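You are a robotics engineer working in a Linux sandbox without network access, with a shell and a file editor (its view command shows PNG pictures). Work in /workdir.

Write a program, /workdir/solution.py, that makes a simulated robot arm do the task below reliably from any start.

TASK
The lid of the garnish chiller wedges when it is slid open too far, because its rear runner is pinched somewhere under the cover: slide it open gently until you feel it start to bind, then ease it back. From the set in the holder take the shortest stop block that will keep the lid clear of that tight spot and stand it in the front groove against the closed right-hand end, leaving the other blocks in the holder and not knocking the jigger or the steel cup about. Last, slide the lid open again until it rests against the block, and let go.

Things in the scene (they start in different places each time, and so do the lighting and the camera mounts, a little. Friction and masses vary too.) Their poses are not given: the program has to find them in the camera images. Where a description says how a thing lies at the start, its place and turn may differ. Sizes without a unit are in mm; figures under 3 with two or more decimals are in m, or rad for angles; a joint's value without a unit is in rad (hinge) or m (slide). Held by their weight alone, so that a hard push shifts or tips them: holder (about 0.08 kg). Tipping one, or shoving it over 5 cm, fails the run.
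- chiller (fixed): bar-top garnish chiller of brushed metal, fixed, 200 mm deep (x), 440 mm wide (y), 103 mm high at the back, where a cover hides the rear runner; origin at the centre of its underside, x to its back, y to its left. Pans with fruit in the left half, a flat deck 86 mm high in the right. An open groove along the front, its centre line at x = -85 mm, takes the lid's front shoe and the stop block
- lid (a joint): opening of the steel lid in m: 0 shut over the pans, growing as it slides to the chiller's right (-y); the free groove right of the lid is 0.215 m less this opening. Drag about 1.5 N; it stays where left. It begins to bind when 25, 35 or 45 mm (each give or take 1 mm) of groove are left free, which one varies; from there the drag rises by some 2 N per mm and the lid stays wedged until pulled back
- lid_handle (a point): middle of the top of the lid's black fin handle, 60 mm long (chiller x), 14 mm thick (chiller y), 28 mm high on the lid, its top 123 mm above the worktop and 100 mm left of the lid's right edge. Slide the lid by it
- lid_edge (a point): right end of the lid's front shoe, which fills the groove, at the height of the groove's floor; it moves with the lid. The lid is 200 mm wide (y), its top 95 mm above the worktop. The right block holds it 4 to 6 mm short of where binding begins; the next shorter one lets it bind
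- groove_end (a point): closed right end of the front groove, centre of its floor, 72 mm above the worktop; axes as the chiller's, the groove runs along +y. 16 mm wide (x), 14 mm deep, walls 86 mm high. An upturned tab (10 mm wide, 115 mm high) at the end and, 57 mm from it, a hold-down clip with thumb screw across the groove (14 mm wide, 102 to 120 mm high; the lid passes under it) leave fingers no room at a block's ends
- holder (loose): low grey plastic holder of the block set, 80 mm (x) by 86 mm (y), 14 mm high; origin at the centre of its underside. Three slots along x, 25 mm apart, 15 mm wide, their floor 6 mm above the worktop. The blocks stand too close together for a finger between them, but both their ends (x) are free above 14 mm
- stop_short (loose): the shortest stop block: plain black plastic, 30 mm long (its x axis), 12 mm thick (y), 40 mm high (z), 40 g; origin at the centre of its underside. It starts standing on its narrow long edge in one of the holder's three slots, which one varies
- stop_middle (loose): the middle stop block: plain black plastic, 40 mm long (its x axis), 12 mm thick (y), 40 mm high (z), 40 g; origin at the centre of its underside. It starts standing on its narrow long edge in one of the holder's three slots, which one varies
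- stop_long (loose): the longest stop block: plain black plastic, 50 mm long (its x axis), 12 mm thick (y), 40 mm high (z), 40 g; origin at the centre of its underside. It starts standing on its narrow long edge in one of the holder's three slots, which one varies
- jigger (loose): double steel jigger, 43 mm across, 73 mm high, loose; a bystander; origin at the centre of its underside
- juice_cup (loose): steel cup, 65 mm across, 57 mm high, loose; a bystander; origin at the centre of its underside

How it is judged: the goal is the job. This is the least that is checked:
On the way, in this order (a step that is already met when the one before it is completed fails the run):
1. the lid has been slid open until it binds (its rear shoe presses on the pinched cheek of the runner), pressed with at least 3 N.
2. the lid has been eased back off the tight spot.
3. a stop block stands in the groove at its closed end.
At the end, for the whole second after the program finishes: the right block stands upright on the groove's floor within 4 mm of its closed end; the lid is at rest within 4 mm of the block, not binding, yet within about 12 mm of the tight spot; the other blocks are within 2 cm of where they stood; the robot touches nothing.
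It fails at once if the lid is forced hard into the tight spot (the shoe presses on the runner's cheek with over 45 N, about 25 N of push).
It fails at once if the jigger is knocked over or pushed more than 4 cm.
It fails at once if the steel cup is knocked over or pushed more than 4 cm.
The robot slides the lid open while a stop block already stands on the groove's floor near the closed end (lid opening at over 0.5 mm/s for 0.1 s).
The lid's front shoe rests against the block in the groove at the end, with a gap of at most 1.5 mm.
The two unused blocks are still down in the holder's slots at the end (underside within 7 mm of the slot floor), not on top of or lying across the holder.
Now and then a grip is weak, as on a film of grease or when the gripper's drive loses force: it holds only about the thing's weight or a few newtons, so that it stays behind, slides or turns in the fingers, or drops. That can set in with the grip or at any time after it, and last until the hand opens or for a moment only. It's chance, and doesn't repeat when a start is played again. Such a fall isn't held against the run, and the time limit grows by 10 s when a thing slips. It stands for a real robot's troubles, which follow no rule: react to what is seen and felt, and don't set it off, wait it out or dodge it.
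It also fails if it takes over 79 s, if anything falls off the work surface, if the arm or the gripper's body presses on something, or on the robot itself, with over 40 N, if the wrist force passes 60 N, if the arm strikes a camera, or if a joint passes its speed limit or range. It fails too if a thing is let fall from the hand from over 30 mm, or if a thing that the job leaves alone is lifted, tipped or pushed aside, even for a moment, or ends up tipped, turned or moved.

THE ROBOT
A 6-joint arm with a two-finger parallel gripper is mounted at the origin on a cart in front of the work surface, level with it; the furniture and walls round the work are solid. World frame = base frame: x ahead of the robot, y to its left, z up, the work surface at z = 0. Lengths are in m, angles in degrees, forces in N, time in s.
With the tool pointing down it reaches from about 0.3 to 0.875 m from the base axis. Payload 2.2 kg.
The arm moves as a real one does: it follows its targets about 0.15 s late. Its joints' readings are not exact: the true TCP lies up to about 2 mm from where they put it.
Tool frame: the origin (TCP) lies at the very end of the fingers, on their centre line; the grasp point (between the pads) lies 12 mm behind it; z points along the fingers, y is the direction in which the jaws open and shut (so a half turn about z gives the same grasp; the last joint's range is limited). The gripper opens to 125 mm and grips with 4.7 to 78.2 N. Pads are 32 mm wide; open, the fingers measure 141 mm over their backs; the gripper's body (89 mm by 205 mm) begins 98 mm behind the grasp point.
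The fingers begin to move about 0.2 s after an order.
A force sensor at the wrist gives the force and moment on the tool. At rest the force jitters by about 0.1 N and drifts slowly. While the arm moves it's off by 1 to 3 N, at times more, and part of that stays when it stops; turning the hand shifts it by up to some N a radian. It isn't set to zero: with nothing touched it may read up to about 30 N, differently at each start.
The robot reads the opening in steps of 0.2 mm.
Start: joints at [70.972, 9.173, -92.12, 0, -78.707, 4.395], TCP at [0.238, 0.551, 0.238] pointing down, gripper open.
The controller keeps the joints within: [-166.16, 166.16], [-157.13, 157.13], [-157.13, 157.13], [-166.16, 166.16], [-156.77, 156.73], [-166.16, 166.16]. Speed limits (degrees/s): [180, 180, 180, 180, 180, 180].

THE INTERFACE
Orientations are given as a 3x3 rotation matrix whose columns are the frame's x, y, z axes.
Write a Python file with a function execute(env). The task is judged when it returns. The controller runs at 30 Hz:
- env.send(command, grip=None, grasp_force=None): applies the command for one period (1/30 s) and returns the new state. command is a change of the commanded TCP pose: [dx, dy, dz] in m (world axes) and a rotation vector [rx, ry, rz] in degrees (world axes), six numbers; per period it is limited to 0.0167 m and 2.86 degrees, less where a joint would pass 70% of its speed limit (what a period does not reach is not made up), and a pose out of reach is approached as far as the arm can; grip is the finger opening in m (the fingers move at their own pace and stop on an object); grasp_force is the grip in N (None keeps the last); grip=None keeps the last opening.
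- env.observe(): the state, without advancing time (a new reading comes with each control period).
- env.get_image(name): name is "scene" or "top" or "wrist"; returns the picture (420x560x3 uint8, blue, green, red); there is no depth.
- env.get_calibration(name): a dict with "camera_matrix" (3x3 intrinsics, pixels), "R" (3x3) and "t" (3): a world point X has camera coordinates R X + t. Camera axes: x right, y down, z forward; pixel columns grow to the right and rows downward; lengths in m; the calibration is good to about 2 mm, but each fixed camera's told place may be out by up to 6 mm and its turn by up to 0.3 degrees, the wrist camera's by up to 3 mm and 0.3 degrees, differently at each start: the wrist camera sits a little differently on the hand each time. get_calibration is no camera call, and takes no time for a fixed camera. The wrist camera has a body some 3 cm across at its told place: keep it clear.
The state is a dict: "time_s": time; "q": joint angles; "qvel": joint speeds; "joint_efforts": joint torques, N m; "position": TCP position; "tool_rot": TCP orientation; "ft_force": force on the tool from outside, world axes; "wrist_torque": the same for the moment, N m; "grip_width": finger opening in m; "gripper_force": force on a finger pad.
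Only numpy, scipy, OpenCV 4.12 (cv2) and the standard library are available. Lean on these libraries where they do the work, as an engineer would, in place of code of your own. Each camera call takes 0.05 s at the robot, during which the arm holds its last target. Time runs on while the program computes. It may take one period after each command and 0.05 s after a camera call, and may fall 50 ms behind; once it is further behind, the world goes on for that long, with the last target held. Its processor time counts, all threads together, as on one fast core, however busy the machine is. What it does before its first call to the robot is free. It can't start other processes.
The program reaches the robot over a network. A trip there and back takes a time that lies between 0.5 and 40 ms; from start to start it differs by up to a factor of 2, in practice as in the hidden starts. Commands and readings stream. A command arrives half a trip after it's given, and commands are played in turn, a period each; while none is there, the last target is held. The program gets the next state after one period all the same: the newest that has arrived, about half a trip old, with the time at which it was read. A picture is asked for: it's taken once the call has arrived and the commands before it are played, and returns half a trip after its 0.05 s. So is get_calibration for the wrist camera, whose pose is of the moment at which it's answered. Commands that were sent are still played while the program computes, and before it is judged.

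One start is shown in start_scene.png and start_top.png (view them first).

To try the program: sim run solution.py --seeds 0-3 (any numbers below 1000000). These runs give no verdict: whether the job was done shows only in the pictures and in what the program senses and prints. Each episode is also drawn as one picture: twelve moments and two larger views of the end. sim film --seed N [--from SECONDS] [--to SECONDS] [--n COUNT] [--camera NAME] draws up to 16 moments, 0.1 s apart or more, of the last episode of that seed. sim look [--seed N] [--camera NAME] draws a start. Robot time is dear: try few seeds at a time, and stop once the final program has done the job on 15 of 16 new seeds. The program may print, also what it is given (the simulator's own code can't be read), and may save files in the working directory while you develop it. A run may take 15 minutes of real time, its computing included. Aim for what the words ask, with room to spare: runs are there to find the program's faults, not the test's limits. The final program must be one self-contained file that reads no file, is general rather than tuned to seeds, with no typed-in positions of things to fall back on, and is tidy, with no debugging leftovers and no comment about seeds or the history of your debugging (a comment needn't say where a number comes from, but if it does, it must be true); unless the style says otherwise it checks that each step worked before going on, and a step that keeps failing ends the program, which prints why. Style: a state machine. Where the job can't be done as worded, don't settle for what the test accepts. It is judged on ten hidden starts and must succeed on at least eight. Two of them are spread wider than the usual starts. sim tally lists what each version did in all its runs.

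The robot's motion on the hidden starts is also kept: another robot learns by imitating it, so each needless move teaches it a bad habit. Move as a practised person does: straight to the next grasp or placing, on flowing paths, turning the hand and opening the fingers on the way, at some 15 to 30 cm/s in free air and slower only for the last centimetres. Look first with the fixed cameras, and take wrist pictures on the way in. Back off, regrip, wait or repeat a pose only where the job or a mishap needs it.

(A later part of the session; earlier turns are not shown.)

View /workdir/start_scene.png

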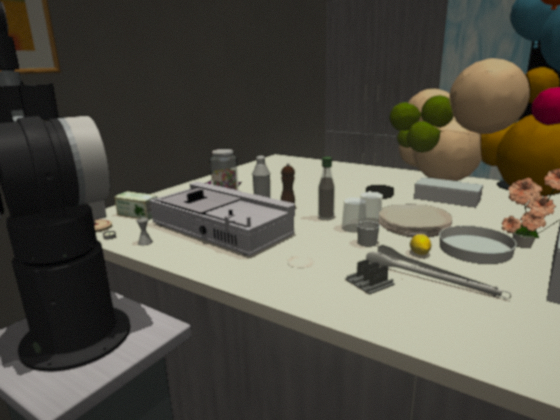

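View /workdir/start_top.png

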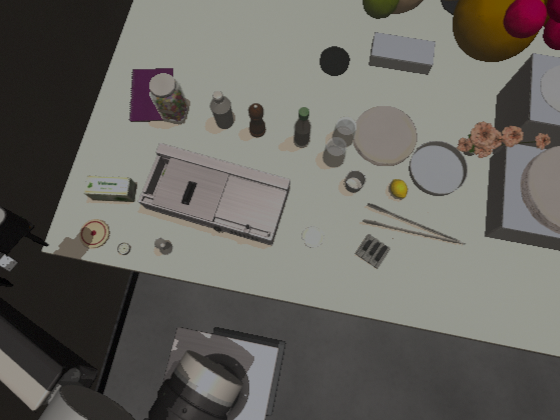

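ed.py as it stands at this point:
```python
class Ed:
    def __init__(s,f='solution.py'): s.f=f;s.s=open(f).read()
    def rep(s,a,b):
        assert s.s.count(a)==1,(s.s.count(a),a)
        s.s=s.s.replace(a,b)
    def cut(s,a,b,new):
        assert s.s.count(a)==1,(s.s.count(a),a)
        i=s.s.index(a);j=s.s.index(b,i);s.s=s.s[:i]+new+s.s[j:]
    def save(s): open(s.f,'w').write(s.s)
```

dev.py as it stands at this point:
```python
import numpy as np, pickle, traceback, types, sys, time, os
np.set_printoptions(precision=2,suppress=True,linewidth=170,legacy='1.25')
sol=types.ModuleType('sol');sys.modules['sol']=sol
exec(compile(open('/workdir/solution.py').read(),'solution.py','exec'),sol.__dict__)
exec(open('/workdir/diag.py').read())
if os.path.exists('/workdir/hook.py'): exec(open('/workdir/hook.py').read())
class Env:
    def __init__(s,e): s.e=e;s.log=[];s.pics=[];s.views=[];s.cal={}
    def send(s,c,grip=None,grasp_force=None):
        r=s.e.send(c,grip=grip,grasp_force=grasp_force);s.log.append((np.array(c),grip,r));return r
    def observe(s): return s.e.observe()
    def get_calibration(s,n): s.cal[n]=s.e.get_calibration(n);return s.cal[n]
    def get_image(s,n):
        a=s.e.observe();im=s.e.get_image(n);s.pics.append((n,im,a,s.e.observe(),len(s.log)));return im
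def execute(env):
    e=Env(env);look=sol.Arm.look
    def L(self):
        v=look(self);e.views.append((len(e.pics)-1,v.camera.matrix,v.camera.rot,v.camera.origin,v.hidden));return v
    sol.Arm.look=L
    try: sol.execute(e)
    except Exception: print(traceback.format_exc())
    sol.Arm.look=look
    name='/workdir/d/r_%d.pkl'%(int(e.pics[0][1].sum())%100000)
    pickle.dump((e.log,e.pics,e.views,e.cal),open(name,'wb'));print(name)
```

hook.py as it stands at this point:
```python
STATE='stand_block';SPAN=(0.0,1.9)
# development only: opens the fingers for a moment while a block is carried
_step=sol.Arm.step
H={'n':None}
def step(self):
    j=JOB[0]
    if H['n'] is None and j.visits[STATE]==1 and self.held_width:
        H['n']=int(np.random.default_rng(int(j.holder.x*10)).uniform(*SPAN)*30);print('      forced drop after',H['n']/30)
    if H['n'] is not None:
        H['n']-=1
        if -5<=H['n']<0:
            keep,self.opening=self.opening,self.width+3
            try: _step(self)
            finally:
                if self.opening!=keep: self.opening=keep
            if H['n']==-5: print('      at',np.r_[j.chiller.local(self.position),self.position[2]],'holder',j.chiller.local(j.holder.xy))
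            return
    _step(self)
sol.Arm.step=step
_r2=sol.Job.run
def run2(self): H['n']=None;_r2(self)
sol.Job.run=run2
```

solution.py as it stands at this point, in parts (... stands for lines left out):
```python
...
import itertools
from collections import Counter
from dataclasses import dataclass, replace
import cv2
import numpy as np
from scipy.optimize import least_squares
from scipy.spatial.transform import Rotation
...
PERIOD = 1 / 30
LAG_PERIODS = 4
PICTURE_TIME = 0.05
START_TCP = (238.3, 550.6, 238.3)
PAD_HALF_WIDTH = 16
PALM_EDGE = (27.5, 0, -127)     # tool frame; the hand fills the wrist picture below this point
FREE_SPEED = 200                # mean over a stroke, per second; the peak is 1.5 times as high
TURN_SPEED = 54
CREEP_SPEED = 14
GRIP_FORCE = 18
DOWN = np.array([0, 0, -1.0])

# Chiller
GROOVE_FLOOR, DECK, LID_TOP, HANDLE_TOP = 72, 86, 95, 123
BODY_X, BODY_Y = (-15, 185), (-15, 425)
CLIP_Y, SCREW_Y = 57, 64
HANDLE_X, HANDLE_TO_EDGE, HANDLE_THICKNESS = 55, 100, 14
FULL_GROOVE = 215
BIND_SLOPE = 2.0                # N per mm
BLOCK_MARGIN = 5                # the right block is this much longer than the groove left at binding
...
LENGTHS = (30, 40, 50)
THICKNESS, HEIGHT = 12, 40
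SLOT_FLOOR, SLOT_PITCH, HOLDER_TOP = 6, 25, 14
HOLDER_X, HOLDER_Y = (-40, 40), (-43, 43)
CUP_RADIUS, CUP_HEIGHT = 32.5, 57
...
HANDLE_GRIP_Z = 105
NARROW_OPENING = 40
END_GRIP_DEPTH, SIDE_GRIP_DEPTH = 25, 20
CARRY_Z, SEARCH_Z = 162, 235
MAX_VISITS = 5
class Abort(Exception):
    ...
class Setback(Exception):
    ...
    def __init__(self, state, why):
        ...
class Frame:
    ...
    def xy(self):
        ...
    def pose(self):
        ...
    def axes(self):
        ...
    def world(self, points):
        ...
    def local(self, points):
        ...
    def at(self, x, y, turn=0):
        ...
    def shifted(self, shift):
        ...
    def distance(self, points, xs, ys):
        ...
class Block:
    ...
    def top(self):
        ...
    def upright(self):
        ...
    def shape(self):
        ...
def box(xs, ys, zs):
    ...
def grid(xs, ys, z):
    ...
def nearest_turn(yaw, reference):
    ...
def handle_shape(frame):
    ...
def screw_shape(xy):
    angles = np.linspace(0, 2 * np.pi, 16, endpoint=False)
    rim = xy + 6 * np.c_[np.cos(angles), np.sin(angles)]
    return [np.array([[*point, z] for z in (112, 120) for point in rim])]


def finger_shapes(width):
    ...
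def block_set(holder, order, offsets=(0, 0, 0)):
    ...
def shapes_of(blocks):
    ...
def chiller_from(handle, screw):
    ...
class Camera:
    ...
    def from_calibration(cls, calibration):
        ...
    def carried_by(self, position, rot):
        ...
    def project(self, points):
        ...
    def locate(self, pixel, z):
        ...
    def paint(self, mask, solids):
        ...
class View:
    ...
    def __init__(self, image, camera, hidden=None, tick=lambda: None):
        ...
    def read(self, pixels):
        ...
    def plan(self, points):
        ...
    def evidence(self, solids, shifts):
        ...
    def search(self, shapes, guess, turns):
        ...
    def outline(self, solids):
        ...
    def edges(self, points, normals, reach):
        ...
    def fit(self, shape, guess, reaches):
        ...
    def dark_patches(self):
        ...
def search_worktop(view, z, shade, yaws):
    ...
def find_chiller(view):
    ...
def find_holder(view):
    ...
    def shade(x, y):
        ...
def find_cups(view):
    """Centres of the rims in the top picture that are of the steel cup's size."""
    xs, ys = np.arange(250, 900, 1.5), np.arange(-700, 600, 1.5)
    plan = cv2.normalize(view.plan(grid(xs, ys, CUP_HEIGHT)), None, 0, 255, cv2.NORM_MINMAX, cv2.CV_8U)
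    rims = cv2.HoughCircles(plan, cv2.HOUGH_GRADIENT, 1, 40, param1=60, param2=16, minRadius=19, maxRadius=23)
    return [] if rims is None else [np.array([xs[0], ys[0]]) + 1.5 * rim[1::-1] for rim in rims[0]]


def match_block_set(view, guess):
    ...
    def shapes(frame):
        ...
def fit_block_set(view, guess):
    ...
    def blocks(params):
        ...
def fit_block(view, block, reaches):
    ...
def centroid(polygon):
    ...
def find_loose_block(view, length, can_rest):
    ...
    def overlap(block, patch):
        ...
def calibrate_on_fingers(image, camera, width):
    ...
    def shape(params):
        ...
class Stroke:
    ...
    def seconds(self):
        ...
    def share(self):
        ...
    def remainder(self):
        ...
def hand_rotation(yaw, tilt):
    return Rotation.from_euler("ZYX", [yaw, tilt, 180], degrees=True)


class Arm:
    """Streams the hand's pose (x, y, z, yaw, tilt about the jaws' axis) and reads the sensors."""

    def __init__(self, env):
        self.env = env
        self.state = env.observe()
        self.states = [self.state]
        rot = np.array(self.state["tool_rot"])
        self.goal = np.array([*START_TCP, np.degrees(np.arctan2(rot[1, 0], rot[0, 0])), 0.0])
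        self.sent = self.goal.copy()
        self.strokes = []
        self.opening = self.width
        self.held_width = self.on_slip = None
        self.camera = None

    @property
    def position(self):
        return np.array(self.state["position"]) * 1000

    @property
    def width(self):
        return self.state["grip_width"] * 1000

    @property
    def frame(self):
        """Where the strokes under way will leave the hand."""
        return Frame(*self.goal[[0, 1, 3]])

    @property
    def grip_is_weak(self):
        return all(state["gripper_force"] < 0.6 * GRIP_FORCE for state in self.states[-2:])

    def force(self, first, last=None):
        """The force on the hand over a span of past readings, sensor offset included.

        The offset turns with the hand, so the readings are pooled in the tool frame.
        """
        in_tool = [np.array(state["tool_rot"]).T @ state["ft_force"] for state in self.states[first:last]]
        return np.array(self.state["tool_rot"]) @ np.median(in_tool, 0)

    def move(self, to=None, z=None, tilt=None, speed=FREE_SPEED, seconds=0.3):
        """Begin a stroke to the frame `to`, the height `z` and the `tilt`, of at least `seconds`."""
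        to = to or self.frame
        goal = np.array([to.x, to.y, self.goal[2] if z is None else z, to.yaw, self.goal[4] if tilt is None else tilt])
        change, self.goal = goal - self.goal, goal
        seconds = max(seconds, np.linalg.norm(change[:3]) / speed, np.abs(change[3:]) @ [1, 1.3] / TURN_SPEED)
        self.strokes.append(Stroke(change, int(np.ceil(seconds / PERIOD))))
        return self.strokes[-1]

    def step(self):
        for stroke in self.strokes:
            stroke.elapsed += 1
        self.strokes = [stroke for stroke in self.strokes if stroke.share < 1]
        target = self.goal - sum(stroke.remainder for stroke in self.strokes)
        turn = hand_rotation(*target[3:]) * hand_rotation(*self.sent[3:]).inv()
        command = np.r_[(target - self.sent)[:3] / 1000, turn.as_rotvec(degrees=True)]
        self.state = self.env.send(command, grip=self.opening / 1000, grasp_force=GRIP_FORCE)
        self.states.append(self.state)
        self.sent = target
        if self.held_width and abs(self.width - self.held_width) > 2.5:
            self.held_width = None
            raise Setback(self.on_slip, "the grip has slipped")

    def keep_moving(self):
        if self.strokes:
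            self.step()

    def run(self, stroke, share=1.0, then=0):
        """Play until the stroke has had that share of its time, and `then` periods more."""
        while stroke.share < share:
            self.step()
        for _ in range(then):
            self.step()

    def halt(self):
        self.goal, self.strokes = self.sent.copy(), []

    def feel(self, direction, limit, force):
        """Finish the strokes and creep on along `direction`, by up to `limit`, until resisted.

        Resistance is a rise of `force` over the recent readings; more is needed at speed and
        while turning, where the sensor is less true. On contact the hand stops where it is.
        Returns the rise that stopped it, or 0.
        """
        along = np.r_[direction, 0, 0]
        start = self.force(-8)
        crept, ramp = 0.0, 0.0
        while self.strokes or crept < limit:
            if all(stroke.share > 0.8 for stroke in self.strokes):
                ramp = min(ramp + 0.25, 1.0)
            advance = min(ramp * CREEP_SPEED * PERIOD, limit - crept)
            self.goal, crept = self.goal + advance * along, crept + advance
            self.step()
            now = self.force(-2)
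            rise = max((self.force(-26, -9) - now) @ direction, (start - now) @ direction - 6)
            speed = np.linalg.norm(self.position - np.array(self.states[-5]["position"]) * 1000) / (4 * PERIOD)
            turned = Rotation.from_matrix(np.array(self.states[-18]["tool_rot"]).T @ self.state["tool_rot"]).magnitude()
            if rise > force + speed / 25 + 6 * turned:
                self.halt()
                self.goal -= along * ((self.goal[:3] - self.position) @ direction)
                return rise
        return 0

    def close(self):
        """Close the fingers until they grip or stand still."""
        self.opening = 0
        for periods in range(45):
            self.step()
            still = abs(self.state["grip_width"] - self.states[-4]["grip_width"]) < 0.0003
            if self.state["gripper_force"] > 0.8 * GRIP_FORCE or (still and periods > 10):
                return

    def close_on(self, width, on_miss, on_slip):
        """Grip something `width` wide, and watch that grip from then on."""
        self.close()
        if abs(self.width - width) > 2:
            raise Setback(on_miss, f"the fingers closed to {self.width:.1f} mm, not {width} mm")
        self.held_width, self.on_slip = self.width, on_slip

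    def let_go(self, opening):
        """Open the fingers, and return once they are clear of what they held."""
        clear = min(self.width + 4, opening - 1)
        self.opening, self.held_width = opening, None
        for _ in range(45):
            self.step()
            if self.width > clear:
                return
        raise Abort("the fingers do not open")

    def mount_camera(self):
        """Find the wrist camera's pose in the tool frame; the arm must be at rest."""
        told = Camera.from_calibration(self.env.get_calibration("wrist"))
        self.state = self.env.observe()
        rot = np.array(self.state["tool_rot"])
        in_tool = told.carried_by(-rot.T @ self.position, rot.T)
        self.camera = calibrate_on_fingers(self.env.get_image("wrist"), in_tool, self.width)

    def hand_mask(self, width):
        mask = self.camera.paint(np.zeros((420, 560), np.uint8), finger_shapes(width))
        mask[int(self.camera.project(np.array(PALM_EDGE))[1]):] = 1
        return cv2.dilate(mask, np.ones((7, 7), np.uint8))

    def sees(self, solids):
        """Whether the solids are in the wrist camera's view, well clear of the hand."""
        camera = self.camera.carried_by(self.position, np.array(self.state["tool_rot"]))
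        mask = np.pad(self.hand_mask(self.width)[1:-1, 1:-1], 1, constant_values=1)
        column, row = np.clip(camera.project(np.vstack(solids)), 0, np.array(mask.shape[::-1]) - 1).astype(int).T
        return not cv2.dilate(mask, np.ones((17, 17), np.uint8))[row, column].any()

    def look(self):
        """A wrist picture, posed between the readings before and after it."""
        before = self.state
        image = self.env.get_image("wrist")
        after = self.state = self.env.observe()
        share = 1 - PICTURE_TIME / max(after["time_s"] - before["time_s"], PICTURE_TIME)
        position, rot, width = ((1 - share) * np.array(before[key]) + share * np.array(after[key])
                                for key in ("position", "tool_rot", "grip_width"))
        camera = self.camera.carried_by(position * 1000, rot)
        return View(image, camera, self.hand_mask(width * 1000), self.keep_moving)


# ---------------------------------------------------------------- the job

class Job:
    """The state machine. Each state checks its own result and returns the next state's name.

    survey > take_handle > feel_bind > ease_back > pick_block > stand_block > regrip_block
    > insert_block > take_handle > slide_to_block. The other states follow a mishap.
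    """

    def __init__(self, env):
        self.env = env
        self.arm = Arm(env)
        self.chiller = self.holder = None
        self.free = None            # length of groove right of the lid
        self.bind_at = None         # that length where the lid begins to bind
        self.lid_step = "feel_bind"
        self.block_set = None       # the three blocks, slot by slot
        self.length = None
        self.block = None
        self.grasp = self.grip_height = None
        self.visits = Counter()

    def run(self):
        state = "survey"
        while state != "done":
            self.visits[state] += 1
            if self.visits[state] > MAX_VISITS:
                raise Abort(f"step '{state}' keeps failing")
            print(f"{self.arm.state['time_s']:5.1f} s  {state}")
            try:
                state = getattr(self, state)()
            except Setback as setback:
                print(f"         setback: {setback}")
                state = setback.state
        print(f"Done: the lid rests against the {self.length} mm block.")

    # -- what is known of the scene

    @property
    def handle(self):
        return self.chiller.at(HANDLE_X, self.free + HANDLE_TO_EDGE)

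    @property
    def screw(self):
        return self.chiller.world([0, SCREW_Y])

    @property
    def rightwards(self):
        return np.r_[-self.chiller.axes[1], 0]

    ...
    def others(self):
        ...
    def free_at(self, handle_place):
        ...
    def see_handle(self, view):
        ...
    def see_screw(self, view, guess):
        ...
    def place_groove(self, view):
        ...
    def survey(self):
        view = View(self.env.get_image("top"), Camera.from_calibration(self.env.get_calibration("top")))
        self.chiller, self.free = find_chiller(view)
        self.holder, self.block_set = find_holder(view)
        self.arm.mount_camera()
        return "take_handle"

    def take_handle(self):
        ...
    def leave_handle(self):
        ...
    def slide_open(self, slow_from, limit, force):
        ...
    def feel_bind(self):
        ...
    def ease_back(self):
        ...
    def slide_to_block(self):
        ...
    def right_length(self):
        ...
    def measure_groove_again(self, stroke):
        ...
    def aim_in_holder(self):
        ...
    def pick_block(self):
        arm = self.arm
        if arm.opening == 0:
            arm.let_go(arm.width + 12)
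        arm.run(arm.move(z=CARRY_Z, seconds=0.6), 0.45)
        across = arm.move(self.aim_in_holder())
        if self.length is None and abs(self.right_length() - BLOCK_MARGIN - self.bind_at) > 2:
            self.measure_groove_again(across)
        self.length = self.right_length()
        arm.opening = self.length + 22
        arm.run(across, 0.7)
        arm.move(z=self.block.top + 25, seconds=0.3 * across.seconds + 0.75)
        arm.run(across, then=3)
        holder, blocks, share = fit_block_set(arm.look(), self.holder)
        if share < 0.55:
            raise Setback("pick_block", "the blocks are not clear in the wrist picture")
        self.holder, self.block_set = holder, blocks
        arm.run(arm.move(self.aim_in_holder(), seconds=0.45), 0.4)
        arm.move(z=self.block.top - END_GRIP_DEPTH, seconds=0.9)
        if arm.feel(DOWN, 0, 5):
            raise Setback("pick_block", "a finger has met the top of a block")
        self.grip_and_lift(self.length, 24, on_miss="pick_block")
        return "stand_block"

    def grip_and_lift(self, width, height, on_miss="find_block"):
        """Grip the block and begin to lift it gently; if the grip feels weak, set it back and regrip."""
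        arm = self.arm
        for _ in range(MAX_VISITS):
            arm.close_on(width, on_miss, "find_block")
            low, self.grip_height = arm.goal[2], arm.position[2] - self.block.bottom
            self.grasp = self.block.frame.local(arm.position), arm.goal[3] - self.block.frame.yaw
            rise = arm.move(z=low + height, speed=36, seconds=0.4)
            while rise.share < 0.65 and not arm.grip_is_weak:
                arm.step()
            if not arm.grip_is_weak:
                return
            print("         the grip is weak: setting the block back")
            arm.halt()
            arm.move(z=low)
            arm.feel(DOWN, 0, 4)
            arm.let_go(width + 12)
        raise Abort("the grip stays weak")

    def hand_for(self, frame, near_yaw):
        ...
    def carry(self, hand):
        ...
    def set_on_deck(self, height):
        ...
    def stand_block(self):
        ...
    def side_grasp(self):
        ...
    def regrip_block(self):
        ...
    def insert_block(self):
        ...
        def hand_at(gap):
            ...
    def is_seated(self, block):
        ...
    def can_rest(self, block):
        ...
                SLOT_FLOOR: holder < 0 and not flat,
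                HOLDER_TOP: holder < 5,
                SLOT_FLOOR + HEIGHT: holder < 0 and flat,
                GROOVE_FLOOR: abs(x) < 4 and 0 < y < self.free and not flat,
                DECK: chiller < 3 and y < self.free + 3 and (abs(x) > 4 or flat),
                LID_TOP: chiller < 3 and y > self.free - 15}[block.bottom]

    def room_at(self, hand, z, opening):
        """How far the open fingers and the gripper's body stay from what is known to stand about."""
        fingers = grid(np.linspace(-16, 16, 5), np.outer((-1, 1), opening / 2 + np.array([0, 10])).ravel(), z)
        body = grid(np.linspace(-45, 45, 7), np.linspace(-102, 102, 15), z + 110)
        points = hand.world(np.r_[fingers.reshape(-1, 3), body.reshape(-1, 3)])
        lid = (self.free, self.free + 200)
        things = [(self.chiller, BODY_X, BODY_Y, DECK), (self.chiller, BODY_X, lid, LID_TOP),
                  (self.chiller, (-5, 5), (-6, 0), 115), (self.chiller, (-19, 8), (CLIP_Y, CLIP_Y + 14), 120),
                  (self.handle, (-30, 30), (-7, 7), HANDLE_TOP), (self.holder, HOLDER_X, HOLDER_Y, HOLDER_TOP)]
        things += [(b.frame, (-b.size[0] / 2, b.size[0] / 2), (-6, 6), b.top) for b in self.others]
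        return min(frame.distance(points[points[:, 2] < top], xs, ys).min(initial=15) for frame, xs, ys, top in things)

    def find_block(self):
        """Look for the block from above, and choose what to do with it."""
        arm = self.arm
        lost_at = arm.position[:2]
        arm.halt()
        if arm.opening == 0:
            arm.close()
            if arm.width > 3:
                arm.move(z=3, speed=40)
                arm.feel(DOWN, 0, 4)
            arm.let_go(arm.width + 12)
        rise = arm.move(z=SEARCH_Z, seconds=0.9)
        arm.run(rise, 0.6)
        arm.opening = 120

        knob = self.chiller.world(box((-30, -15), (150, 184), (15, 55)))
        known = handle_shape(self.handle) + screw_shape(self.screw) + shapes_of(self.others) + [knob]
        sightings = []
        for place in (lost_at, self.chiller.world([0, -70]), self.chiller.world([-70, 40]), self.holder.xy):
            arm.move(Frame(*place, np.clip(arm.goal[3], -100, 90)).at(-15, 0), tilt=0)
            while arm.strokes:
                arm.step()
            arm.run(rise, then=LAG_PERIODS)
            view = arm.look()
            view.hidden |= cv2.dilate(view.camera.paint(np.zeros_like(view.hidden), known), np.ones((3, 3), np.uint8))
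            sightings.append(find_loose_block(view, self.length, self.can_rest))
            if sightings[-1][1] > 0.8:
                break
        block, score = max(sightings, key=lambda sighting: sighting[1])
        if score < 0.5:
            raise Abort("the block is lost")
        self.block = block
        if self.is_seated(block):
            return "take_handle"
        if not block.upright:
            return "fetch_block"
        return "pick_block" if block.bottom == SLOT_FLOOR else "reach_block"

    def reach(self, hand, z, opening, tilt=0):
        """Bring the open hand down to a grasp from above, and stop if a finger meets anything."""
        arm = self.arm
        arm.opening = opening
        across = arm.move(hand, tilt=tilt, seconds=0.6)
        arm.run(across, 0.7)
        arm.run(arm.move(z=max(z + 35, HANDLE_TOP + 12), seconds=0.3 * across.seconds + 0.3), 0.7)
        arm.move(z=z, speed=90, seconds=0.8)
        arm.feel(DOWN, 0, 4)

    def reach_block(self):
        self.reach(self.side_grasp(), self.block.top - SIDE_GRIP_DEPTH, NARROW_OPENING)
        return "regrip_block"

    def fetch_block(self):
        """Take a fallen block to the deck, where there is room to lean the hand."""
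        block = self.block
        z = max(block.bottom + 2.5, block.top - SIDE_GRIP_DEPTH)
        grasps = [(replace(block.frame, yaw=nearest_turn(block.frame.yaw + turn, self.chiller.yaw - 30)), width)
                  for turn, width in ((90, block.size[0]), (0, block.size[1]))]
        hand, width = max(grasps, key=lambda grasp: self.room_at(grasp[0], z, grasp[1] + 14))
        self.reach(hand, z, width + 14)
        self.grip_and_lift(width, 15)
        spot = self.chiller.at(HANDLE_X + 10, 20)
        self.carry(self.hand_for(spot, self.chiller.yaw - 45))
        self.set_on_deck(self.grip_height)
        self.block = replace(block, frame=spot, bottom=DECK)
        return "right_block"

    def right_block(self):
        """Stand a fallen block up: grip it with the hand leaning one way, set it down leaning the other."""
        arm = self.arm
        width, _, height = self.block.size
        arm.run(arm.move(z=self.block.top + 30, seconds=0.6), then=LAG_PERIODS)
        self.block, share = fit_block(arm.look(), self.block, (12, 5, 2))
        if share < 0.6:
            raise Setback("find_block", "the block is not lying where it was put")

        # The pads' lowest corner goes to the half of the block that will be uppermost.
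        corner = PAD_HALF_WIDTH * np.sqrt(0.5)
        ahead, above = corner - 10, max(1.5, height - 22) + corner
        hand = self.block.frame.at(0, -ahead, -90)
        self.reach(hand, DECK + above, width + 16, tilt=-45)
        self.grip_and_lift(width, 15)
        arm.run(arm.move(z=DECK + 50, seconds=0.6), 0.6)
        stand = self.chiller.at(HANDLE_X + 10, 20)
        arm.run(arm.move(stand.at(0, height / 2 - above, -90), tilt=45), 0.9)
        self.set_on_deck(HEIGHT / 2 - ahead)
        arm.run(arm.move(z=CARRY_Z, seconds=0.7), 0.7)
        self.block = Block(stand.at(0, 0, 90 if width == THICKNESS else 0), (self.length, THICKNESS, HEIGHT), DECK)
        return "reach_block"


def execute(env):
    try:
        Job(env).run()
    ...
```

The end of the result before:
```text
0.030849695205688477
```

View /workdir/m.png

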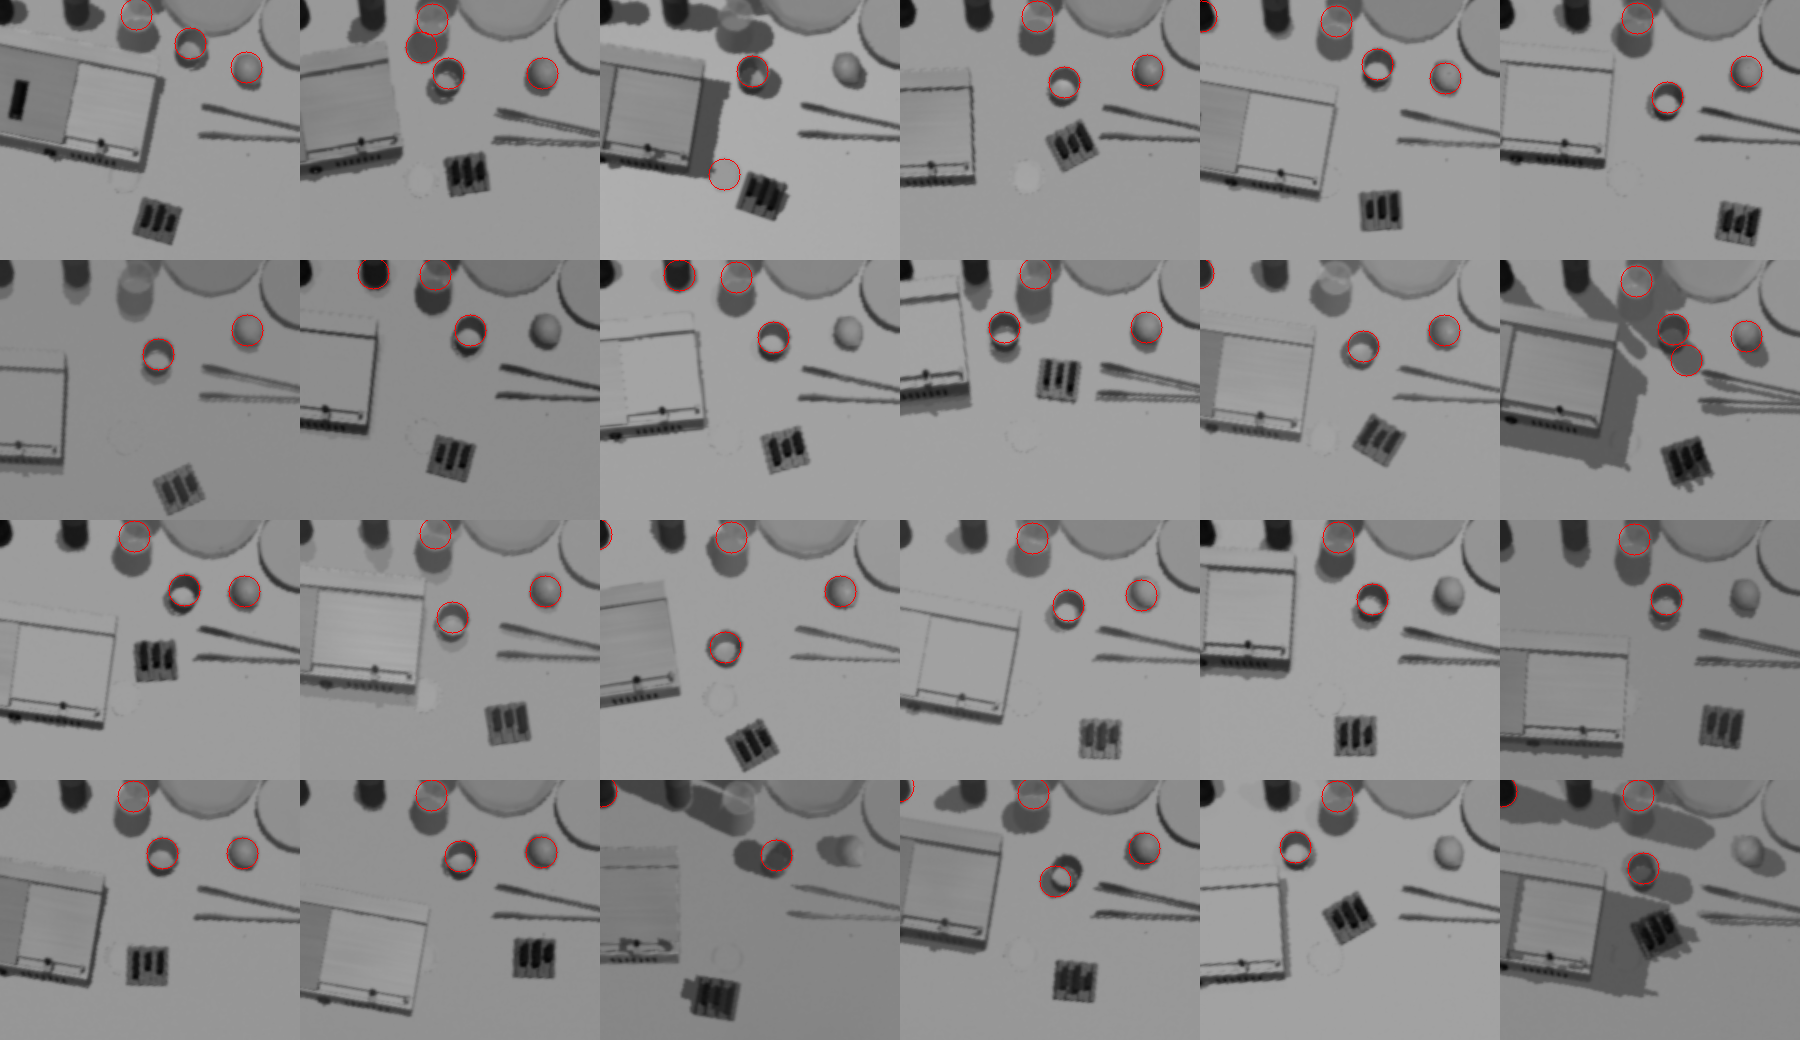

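```bash
cd /workdir; python3 - <<'E'
from ed import Ed
e=Ed()
e.rep("cv2.HOUGH_GRADIENT, 1, 40,","cv2.HOUGH_GRADIENT, 1, 12,")
e.rep("        self.arm.mount_camera()\n","        self.cups = find_cups(view)\n        self.arm.mount_camera()\n")
e.rep("        self.grasp = self.grip_height = None\n","        self.grasp = self.grip_height = None\n        self.cups, self.blocked = [], []\n")
e.rep("        self.holder, self.block_set = holder, blocks\n","        self.cups = [cup + holder.xy - self.holder.xy for cup in self.cups]\n        self.holder, self.block_set = holder, blocks\n")
e.rep("""        if arm.opening == 0:
            arm.let_go(arm.width + 12)
        arm.run(arm.move(z=CARRY_Z, seconds=0.6), 0.45)""","""        arm.run(arm.move(z=CARRY_Z, seconds=0.6), 0.45)""")
e.rep('''        self.close()
        if abs(self.width - width) > 2:
            raise Setback(on_miss, f"the fingers closed to {self.width:.1f} mm, not {width} mm")
''','''        opening = self.opening
        self.close()
        found = self.width
        if abs(found - width) > 2:
            self.let_go(opening)
            raise Setback(on_miss, f"the fingers closed to {found:.1f} mm, not {width} mm")
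''')
e.rep('arm.close_on(width, on_miss, "find_block")','arm.close_on(width, on_miss, "empty_hand")')
e.cut("    def room_at","    def right_block",'''    def room_at(self, hand, z, opening):
        """How far the open fingers and the gripper's body stay from what is known to stand about."""
        if any(abs(nearest_turn(hand.yaw, tried.yaw) - tried.yaw) < 20 and np.linalg.norm(hand.xy - tried.xy) < 5
               for tried in self.blocked):
            return -50
        sides = np.outer((-1, 1), (opening / 2, opening / 2 + 10)).ravel()
        fingers = grid(np.linspace(-PAD_HALF_WIDTH, PAD_HALF_WIDTH, 7), sides, z)
        body = grid(np.linspace(-45, 45, 9), np.linspace(-102, 102, 19), z + 110)
        points = hand.world(np.r_[fingers.reshape(-1, 3), body.reshape(-1, 3)])
        things = [(self.chiller, BODY_X, BODY_Y, DECK),
                  (self.chiller, BODY_X, (self.free, self.free + 2 * HANDLE_TO_EDGE), LID_TOP),
                  (self.chiller, (-5, 5), (-6, 0), TAB_TOP),
                  (self.chiller, (-19, 8), (CLIP_Y, CLIP_Y + 14), SCREW_TOP),
                  (self.handle, (-30, 30), (-7, 7), HANDLE_TOP),
                  (self.holder, HOLDER_X, HOLDER_Y, HOLDER_TOP)]
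        things += [(block.frame, (-block.size[0] / 2, block.size[0] / 2), (-6, 6), block.top) for block in self.others]
        gaps = [frame.distance(points[points[:, 2] < top], xs, ys) for frame, xs, ys, top in things]
        gaps += [np.linalg.norm(points[points[:, 2] < CUP_HEIGHT, :2] - cup, axis=1) - CUP_RADIUS for cup in self.cups]
        return np.concatenate(gaps).min(initial=12)

    def empty_hand(self):
        """The grip has changed. If the block is still between the fingers, put it on the deck."""
        arm = self.arm
        self.lost_at = arm.position[:2]
        arm.halt()
        arm.close()
        if arm.width > THICKNESS - 2:
            arm.run(arm.move(z=CARRY_Z + 10, seconds=0.6), 0.7)
            arm.run(arm.move(replace(self.deck_spot, yaw=arm.frame.yaw)), then=LAG_PERIODS)
            arm.move(z=DECK + 3, speed=25)
            arm.feel(DOWN, 0, 3.5)
            self.lost_at = self.deck_spot.xy
        arm.let_go(arm.width + 12)
        return "find_block"

    def find_block(self):
        """Look for the block from above, and choose what to do with it."""
        arm = self.arm
        places = [self.block.frame.xy if self.lost_at is None else self.lost_at,
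                  self.chiller.world([30, -70]), self.chiller.world([-80, 30]), self.holder.xy]
        self.lost_at = None
        arm.run(arm.move(z=SEARCH_Z, seconds=0.9), 0.6)
        arm.opening = 120
        knob = self.chiller.world(box((-30, -15), (150, 184), (15, 55)))
        known = handle_shape(self.handle) + screw_shape(self.screw) + shapes_of(self.others) + [knob]
        sightings = []
        for place in places:
            arm.run(arm.move(Frame(*place, arm.frame.yaw).at(-15, 0), tilt=0, seconds=0.5), then=LAG_PERIODS)
            sightings.append(find_loose_block(arm.look(ignore=known), self.length, self.can_rest))
            if sightings[-1][1] > 0.82:
                break
        block, score = max(sightings, key=lambda sighting: sighting[1])
        if score < 0.6:
            raise Abort("the block is nowhere to be seen")
        self.block = block
        if self.is_seated(block):
            return "take_handle"
        if block.upright and block.bottom == SLOT_FLOOR:
            return "pick_block"
        if block.upright and self.room_at(self.side_grasp(), block.top - SIDE_GRIP_DEPTH, NARROW_OPENING) > 1:
            return "reach_block"
        return "fetch_block"

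    def reach(self, hand, z, opening, tilt=0):
        """Bring the open hand down to a grasp from above; a grasp that is blocked is remembered."""
        arm = self.arm
        arm.opening = opening
        across = arm.move(hand, tilt=tilt, seconds=0.6)
        arm.run(across, 0.7)
        arm.run(arm.move(z=max(z + 35, HANDLE_TOP + 12), seconds=0.3 * across.seconds + 0.3), 0.7)
        arm.move(z=z, speed=60, seconds=0.8)
        if arm.feel(DOWN, 0, 3) and arm.position[2] > z + 4:
            self.blocked.append(hand)
            raise Setback("find_block", "a finger has met something on the way down")

    def reach_block(self):
        self.reach(self.side_grasp(), self.block.top - SIDE_GRIP_DEPTH, NARROW_OPENING)
        return "regrip_block"

    def fetch_block(self):
        """Take the block to the deck by whichever grasp has most room."""
        block = self.block
        z = max(block.bottom + 2.5, block.top - SIDE_GRIP_DEPTH)
        grasps = []
        for (turn, width), offset in itertools.product(((90, block.size[0]), (0, block.size[1])), (0, -8, 8)):
            hand = block.frame.at(0, 0, turn).at(offset, 0)
            hand.yaw = nearest_turn(hand.yaw, self.chiller.yaw - 30)
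            grasps.append((self.room_at(hand, z, width + 12) - abs(offset) / 4, hand, width))
        room, hand, width = max(grasps, key=lambda grasp: grasp[0])
        if room < -25:
            raise Abort("there is no room for the fingers where the block lies")
        self.reach(hand, z, width + 12)
        self.grip_and_lift(width, 15)
        if block.upright:
            return "insert_block" if width == THICKNESS else "stand_block"
        self.carry(self.hand_for(self.deck_spot, self.chiller.yaw - 45))
        self.set_on_deck(self.grip_height)
        self.block = replace(block, frame=self.deck_spot, bottom=DECK)
        return "right_block"

''')
e.rep("        stand = self.chiller.at(HANDLE_X + 10, 20)\n","        stand = self.deck_spot\n")
e.rep('''    @property
    def rightwards''','''    @property
    def deck_spot(self):
        """A place on the deck with room all round for the fingers."""
        return self.chiller.at(HANDLE_X + 10, 20)

    @property
    def rightwards''')
e.rep("        self.cups, self.blocked = [], []\n","        self.cups, self.blocked = [], []\n        self.lost_at = None\n")
e.rep("GROOVE_FLOOR, DECK, LID_TOP, HANDLE_TOP = 72, 86, 95, 123","GROOVE_FLOOR, DECK, LID_TOP, TAB_TOP, SCREW_TOP, HANDLE_TOP = 72, 86, 95, 115, 120, 123")
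e.rep("for z in (112, 120)","for z in (SCREW_TOP - 8, SCREW_TOP)")
e.rep('''    def look(self):
        """A wrist picture, posed between the readings before and after it."""''','''    def look(self, ignore=()):
        """A wrist picture, posed between the readings before and after it, less the solids to ignore."""''')
e.rep("return View(image, camera, self.hand_mask(width * 1000), self.keep_moving)","""ignored = cv2.dilate(camera.paint(np.zeros(image.shape[:2], np.uint8), ignore), np.ones((3, 3), np.uint8))
        return View(image, camera, self.hand_mask(width * 1000) | ignored, self.keep_moving)""")
e.save()
e=Ed('dev.py');e.rep("def L(self):\n        v=look(self)","def L(self,**k):\n        v=look(self,**k)");e.save()
E
(echo "STATE='stand_block';SPAN=(0.0,1.9)"; cat hook_drop.py) > hook.py; sim run dev.py --seeds 9 | sed -n '1,3p;/stand_block/,$p';  (echo "STATE='stand_block';SPAN=(0.0,1.3)"; cat hook_drop.py) > hook.py; sim run dev.py --seeds 11-15 | grep -v -e calibrate -e see_handle -e survey -e feel_bind -e ease_back -e slide_open
```

```text
seed 9: ran (31.68 s, 0.23 s of it while the program computed)
  peaks (forces smoothed over 0.04 s; joint_speed as a share of its limit): {'wrist_N': 12.26, 'joint_speed': 0.55}
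  printed:
     12.9 s  stand_block
          forced drop after 1.0333333333333334
          at [ 32.   -85.09 157.3 ] holder [  -1.4 -199.6]
             setback: the grip has slipped
     14.3 s  empty_hand
     15.0 s  find_block
          loose (Block(frame=Frame(x=651.2559379004352, y=-113.03630813170444, yaw=97.1766096767667), size=(30, 12, 40), bottom=0), 0.9233962594327781) 0.07
     16.2 s  reach_block
     19.8 s  regrip_block
          fit fit_block [-0.32  0.41  1.52] 0.71
          fit see_screw [0. 0.] 0.0
     20.8 s  insert_block
          fit see_screw [0.11 0.93] 1.0
          feel insert_block 2.8 [-0.8  18.7  94.04]
          feel insert_block 7.6 [ 1.62 18.72 91.54]
          fit fit_block [ 1.76 -1.16  0.39] 0.78
     25.3 s  take_handle
          fit see_handle [-0.45  0.16 -0.02] 0.94
     28.1 s  slide_to_block
          feel slide_open 4.7 [ 55.47 130.13 105.55]
    Done: the lid rests against the 30 mm block.
          bind 26.44105472543575 free 30.131444989040318 q [ -20.    4. -100.   -0.  -80. -104.] [ 71.  31. -83.   0. -59.  14.] err [ 0.85  0.05 -0.55]
    /workdir/d/r_42885.pkl
seed 9 drawn, picture: /workdir/pics/film_43_9.png
1 run
seed 11: ran (31.53 s, 0.24 s of it while the program computed)
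  peaks (forces smoothed over 0.04 s; joint_speed as a share of its limit): {'wrist_N': 10.2, 'joint_speed': 0.51}
  printed:
      0.2 s  take_handle
             the lid binds with 34.4 mm of groove free
      8.6 s  pick_block
          fit fit_block_set [ 0.45 -0.38  0.2  -0.04 -0.05] 0.93
     13.0 s  stand_block
          forced drop after 0.9333333333333333
          at [ 20.39 -79.46 155.82] holder [ -22.25 -202.23]
             setback: the grip has slipped
     14.2 s  empty_hand
     14.9 s  find_block
          loose (Block(frame=Frame(x=556.8960674904279, y=-242.0214178724738, yaw=48.77281605852374), size=(40, 12, 40), bottom=0), 0.9043245393606396) 0.07
     16.2 s  reach_block
     19.6 s  regrip_block
          fit fit_block [0.28 0.84 1.81] 0.79
          fit see_screw [0. 0.] 0.0
     20.6 s  insert_block
          fit see_screw [ 0.15 -0.87] 0.91
          feel insert_block 3.6 [ 0.81 18.22 95.6 ]
          feel insert_block 5.8 [ 0.95 18.27 92.06]
          fit fit_block [ 0.54 -0.68  1.21] 0.81
     25.1 s  take_handle
     27.9 s  slide_to_block
    Done: the lid rests against the 40 mm block.
          bind 34.376541547321864 free 40.34802558278514 q [ -31.    2. -109.   -0.  -79.  -87.] [ 71.  22. -91.   0. -55.  42.] err [ 0.86  0.05 -0.57]
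    /workdir/d/r_17923.pkl
seed 12: ran (33.51 s, 0.13 s of it while the program computed)
  peaks (forces smoothed over 0.04 s; joint_speed as a share of its limit): {'wrist_N': 13.36, 'joint_speed': 0.52}
  printed:
      0.1 s  take_handle
             the lid binds with 36.1 mm of groove free
      8.0 s  pick_block
          fit fit_block_set [-0.33 -0.24  0.28  0.   -0.31] 0.91
     12.0 s  stand_block
          forced drop after 0.6
          at [140.7  -90.05 156.62] holder [ 143.84 -104.46]
             setback: the grip has slipped
     12.9 s  empty_hand
     13.6 s  find_block
          loose (Block(frame=Frame(x=590.341341318655, y=-213.50652413895713, yaw=12.226543189046772), size=(40, 12, 40), bottom=0), 0.9151723453458683) 0.08
     14.9 s  fetch_block
     18.3 s  stand_block
          feel set_on_deck 4.3 [ 56.07  24.5  106.41]
     21.2 s  regrip_block
          fit fit_block [ 0.87 -0.68  1.67] 0.88
          fit see_screw [0.8  0.19] 1.0
     23.5 s  insert_block
          fit see_screw [ 0.26 -0.35] 1.0
          feel insert_block 3.5 [-0.99 20.   94.68]
          feel insert_block 6.7 [ 0.8  20.32 91.66]
          fit fit_block [ 0.86 -0.77  0.83] 0.72
     27.1 s  take_handle
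     29.9 s  slide_to_block
    Done: the lid rests against the 40 mm block.
          bind 36.08912648638134 free 40.44819238449327 q [ -20.   -4. -119.   -0.  -79.  -93.] [ 71.  27. -89.   0. -57.  70.] err [ 0.84  0.05 -0.71]
    /workdir/d/r_13520.pkl
seed 13: ran (31.27 s, 0.24 s of it while the program computed)
  peaks (forces smoothed over 0.04 s; joint_speed as a share of its limit): {'wrist_N': 11.73, 'joint_speed': 0.52}
  printed:
      0.2 s  take_handle
             the lid binds with 45.5 mm of groove free
      7.8 s  pick_block
          fit fit_block_set [ 0.66  0.59 -0.02 -0.39  0.29] 0.96
     12.4 s  stand_block
          forced drop after 0.9
          at [  -5.61 -138.99  156.69] holder [ -55.95 -212.66]
             setback: the grip has slipped
     13.6 s  empty_hand
     14.4 s  find_block
          loose (Block(frame=Frame(x=521.0332388266, y=-258.2109170800951, yaw=50.34788926201898), size=(50, 12, 40), bottom=0), 0.9258637923471402) 0.09
     15.7 s  reach_block
     19.4 s  regrip_block
          fit fit_block [-0.53  0.45  0.35] 0.89
          fit see_screw [0. 0.] 0.0
     20.4 s  insert_block
          fit see_screw [0.34 0.91] 1.0
          feel insert_block 3.0 [-0.76 23.94 94.04]
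          feel insert_block 5.9 [ 1.53 23.98 91.44]
          fit fit_block [ 1.43 -1.45  0.28] 0.78
     24.9 s  take_handle
     27.7 s  slide_to_block
    Done: the lid rests against the 50 mm block.
          bind 45.502298878016916 free 50.48736099756121 q [ -37.    1. -109.   -0.  -79.  -95.] [ 71.  22. -93.   0. -55.  48.] err [ 0.85  0.02 -0.63]
    /workdir/d/r_8629.pkl
seed 14: ran (30.44 s, 0.27 s of it while the program computed)
  peaks (forces smoothed over 0.04 s; joint_speed as a share of its limit): {'wrist_N': 11.19, 'joint_speed': 0.52}
  printed:
      0.2 s  take_handle
             the lid binds with 35.9 mm of groove free
      7.8 s  pick_block
          fit fit_block_set [ 0.49  0.11 -0.29  0.15  0.34] 0.87
     12.0 s  stand_block
          forced drop after 0.5666666666666667
          at [-124.16 -106.36  152.45] holder [-136.08 -148.5 ]
             setback: the grip has slipped
     12.8 s  empty_hand
     13.6 s  find_block
          loose (Block(frame=Frame(x=446.43136269426617, y=-199.83753527481358, yaw=42.28405421680901), size=(40, 12, 40), bottom=0), 0.9008521901910921) 0.1
     14.8 s  reach_block
     18.4 s  regrip_block
          fit fit_block [-0.6   0.2   0.85] 0.88
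          fit see_screw [0. 0.] 0.0
     19.4 s  insert_block
          fit see_screw [1.03 0.27] 1.0
          feel insert_block 3.8 [-1.07 19.42 93.92]
          feel insert_block 9.5 [ 1.26 19.42 91.75]
          fit fit_block [ 1.96 -1.3   0.16] 0.74
     24.1 s  take_handle
     26.9 s  slide_to_block
    Done: the lid rests against the 40 mm block.
          bind 35.905704946184144 free 40.523143762527724 q [ -26.  -10. -123.   -0.  -79. -102.] [ 71.  11. -93.   0. -53.  36.] err [ 0.84  0.18 -0.64]
    /workdir/d/r_13429.pkl
seed 15: ran (31.4 s, 0.21 s of it while the program computed)
  peaks (forces smoothed over 0.04 s; joint_speed as a share of its limit): {'wrist_N': 11.43, 'joint_speed': 0.52}
  printed:
      0.2 s  take_handle
             the lid binds with 36.4 mm of groove free
      8.1 s  pick_block
          fit fit_block_set [ 0.78  0.25 -0.42  0.3   0.03] 0.71
     12.3 s  stand_block
          forced drop after 1.2
          at [ 31.64 -53.82 156.12] holder [  -5.91 -221.58]
             setback: the grip has slipped
     13.8 s  empty_hand
     14.6 s  find_block
          loose (Block(frame=Frame(x=486.8091274276504, y=-215.24641824036925, yaw=60.577361111564166), size=(40, 12, 40), bottom=0), 0.9167935533215468) 0.08
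     15.8 s  reach_block
     19.4 s  regrip_block
          fit fit_block [ 1.14 -0.76  2.48] 0.86
          fit see_screw [0. 0.] 0.0
     20.4 s  insert_block
          fit see_screw [0.35 0.84] 1.0
          feel insert_block 4.2 [-1.38 18.6  94.12]
          feel insert_block 6.2 [-0.83 18.83 90.58]
          fit fit_block [-1.02 -1.24 -0.53] 0.79
     25.0 s  take_handle
     27.8 s  slide_to_block
    Done: the lid rests against the 40 mm block.
          bind 36.364277482249044 free 39.96703860880453 q [ -33.   -3. -117.   -0.  -79.  -89.] [ 71.  14. -93.   0. -54.  59.] err [ 0.83  0.07 -0.7 ]
    /workdir/d/r_13127.pkl
seed 11 drawn, picture: /workdir/pics/film_48_11.png
seed 12 drawn, picture: /workdir/pics/film_48_12.png
seed 13 drawn, picture: /workdir/pics/film_48_13.png
seed 14 drawn, picture: /workdir/pics/film_48_14.png
seed 15 drawn, picture: /workdir/pics/film_48_15.png
5 run
```

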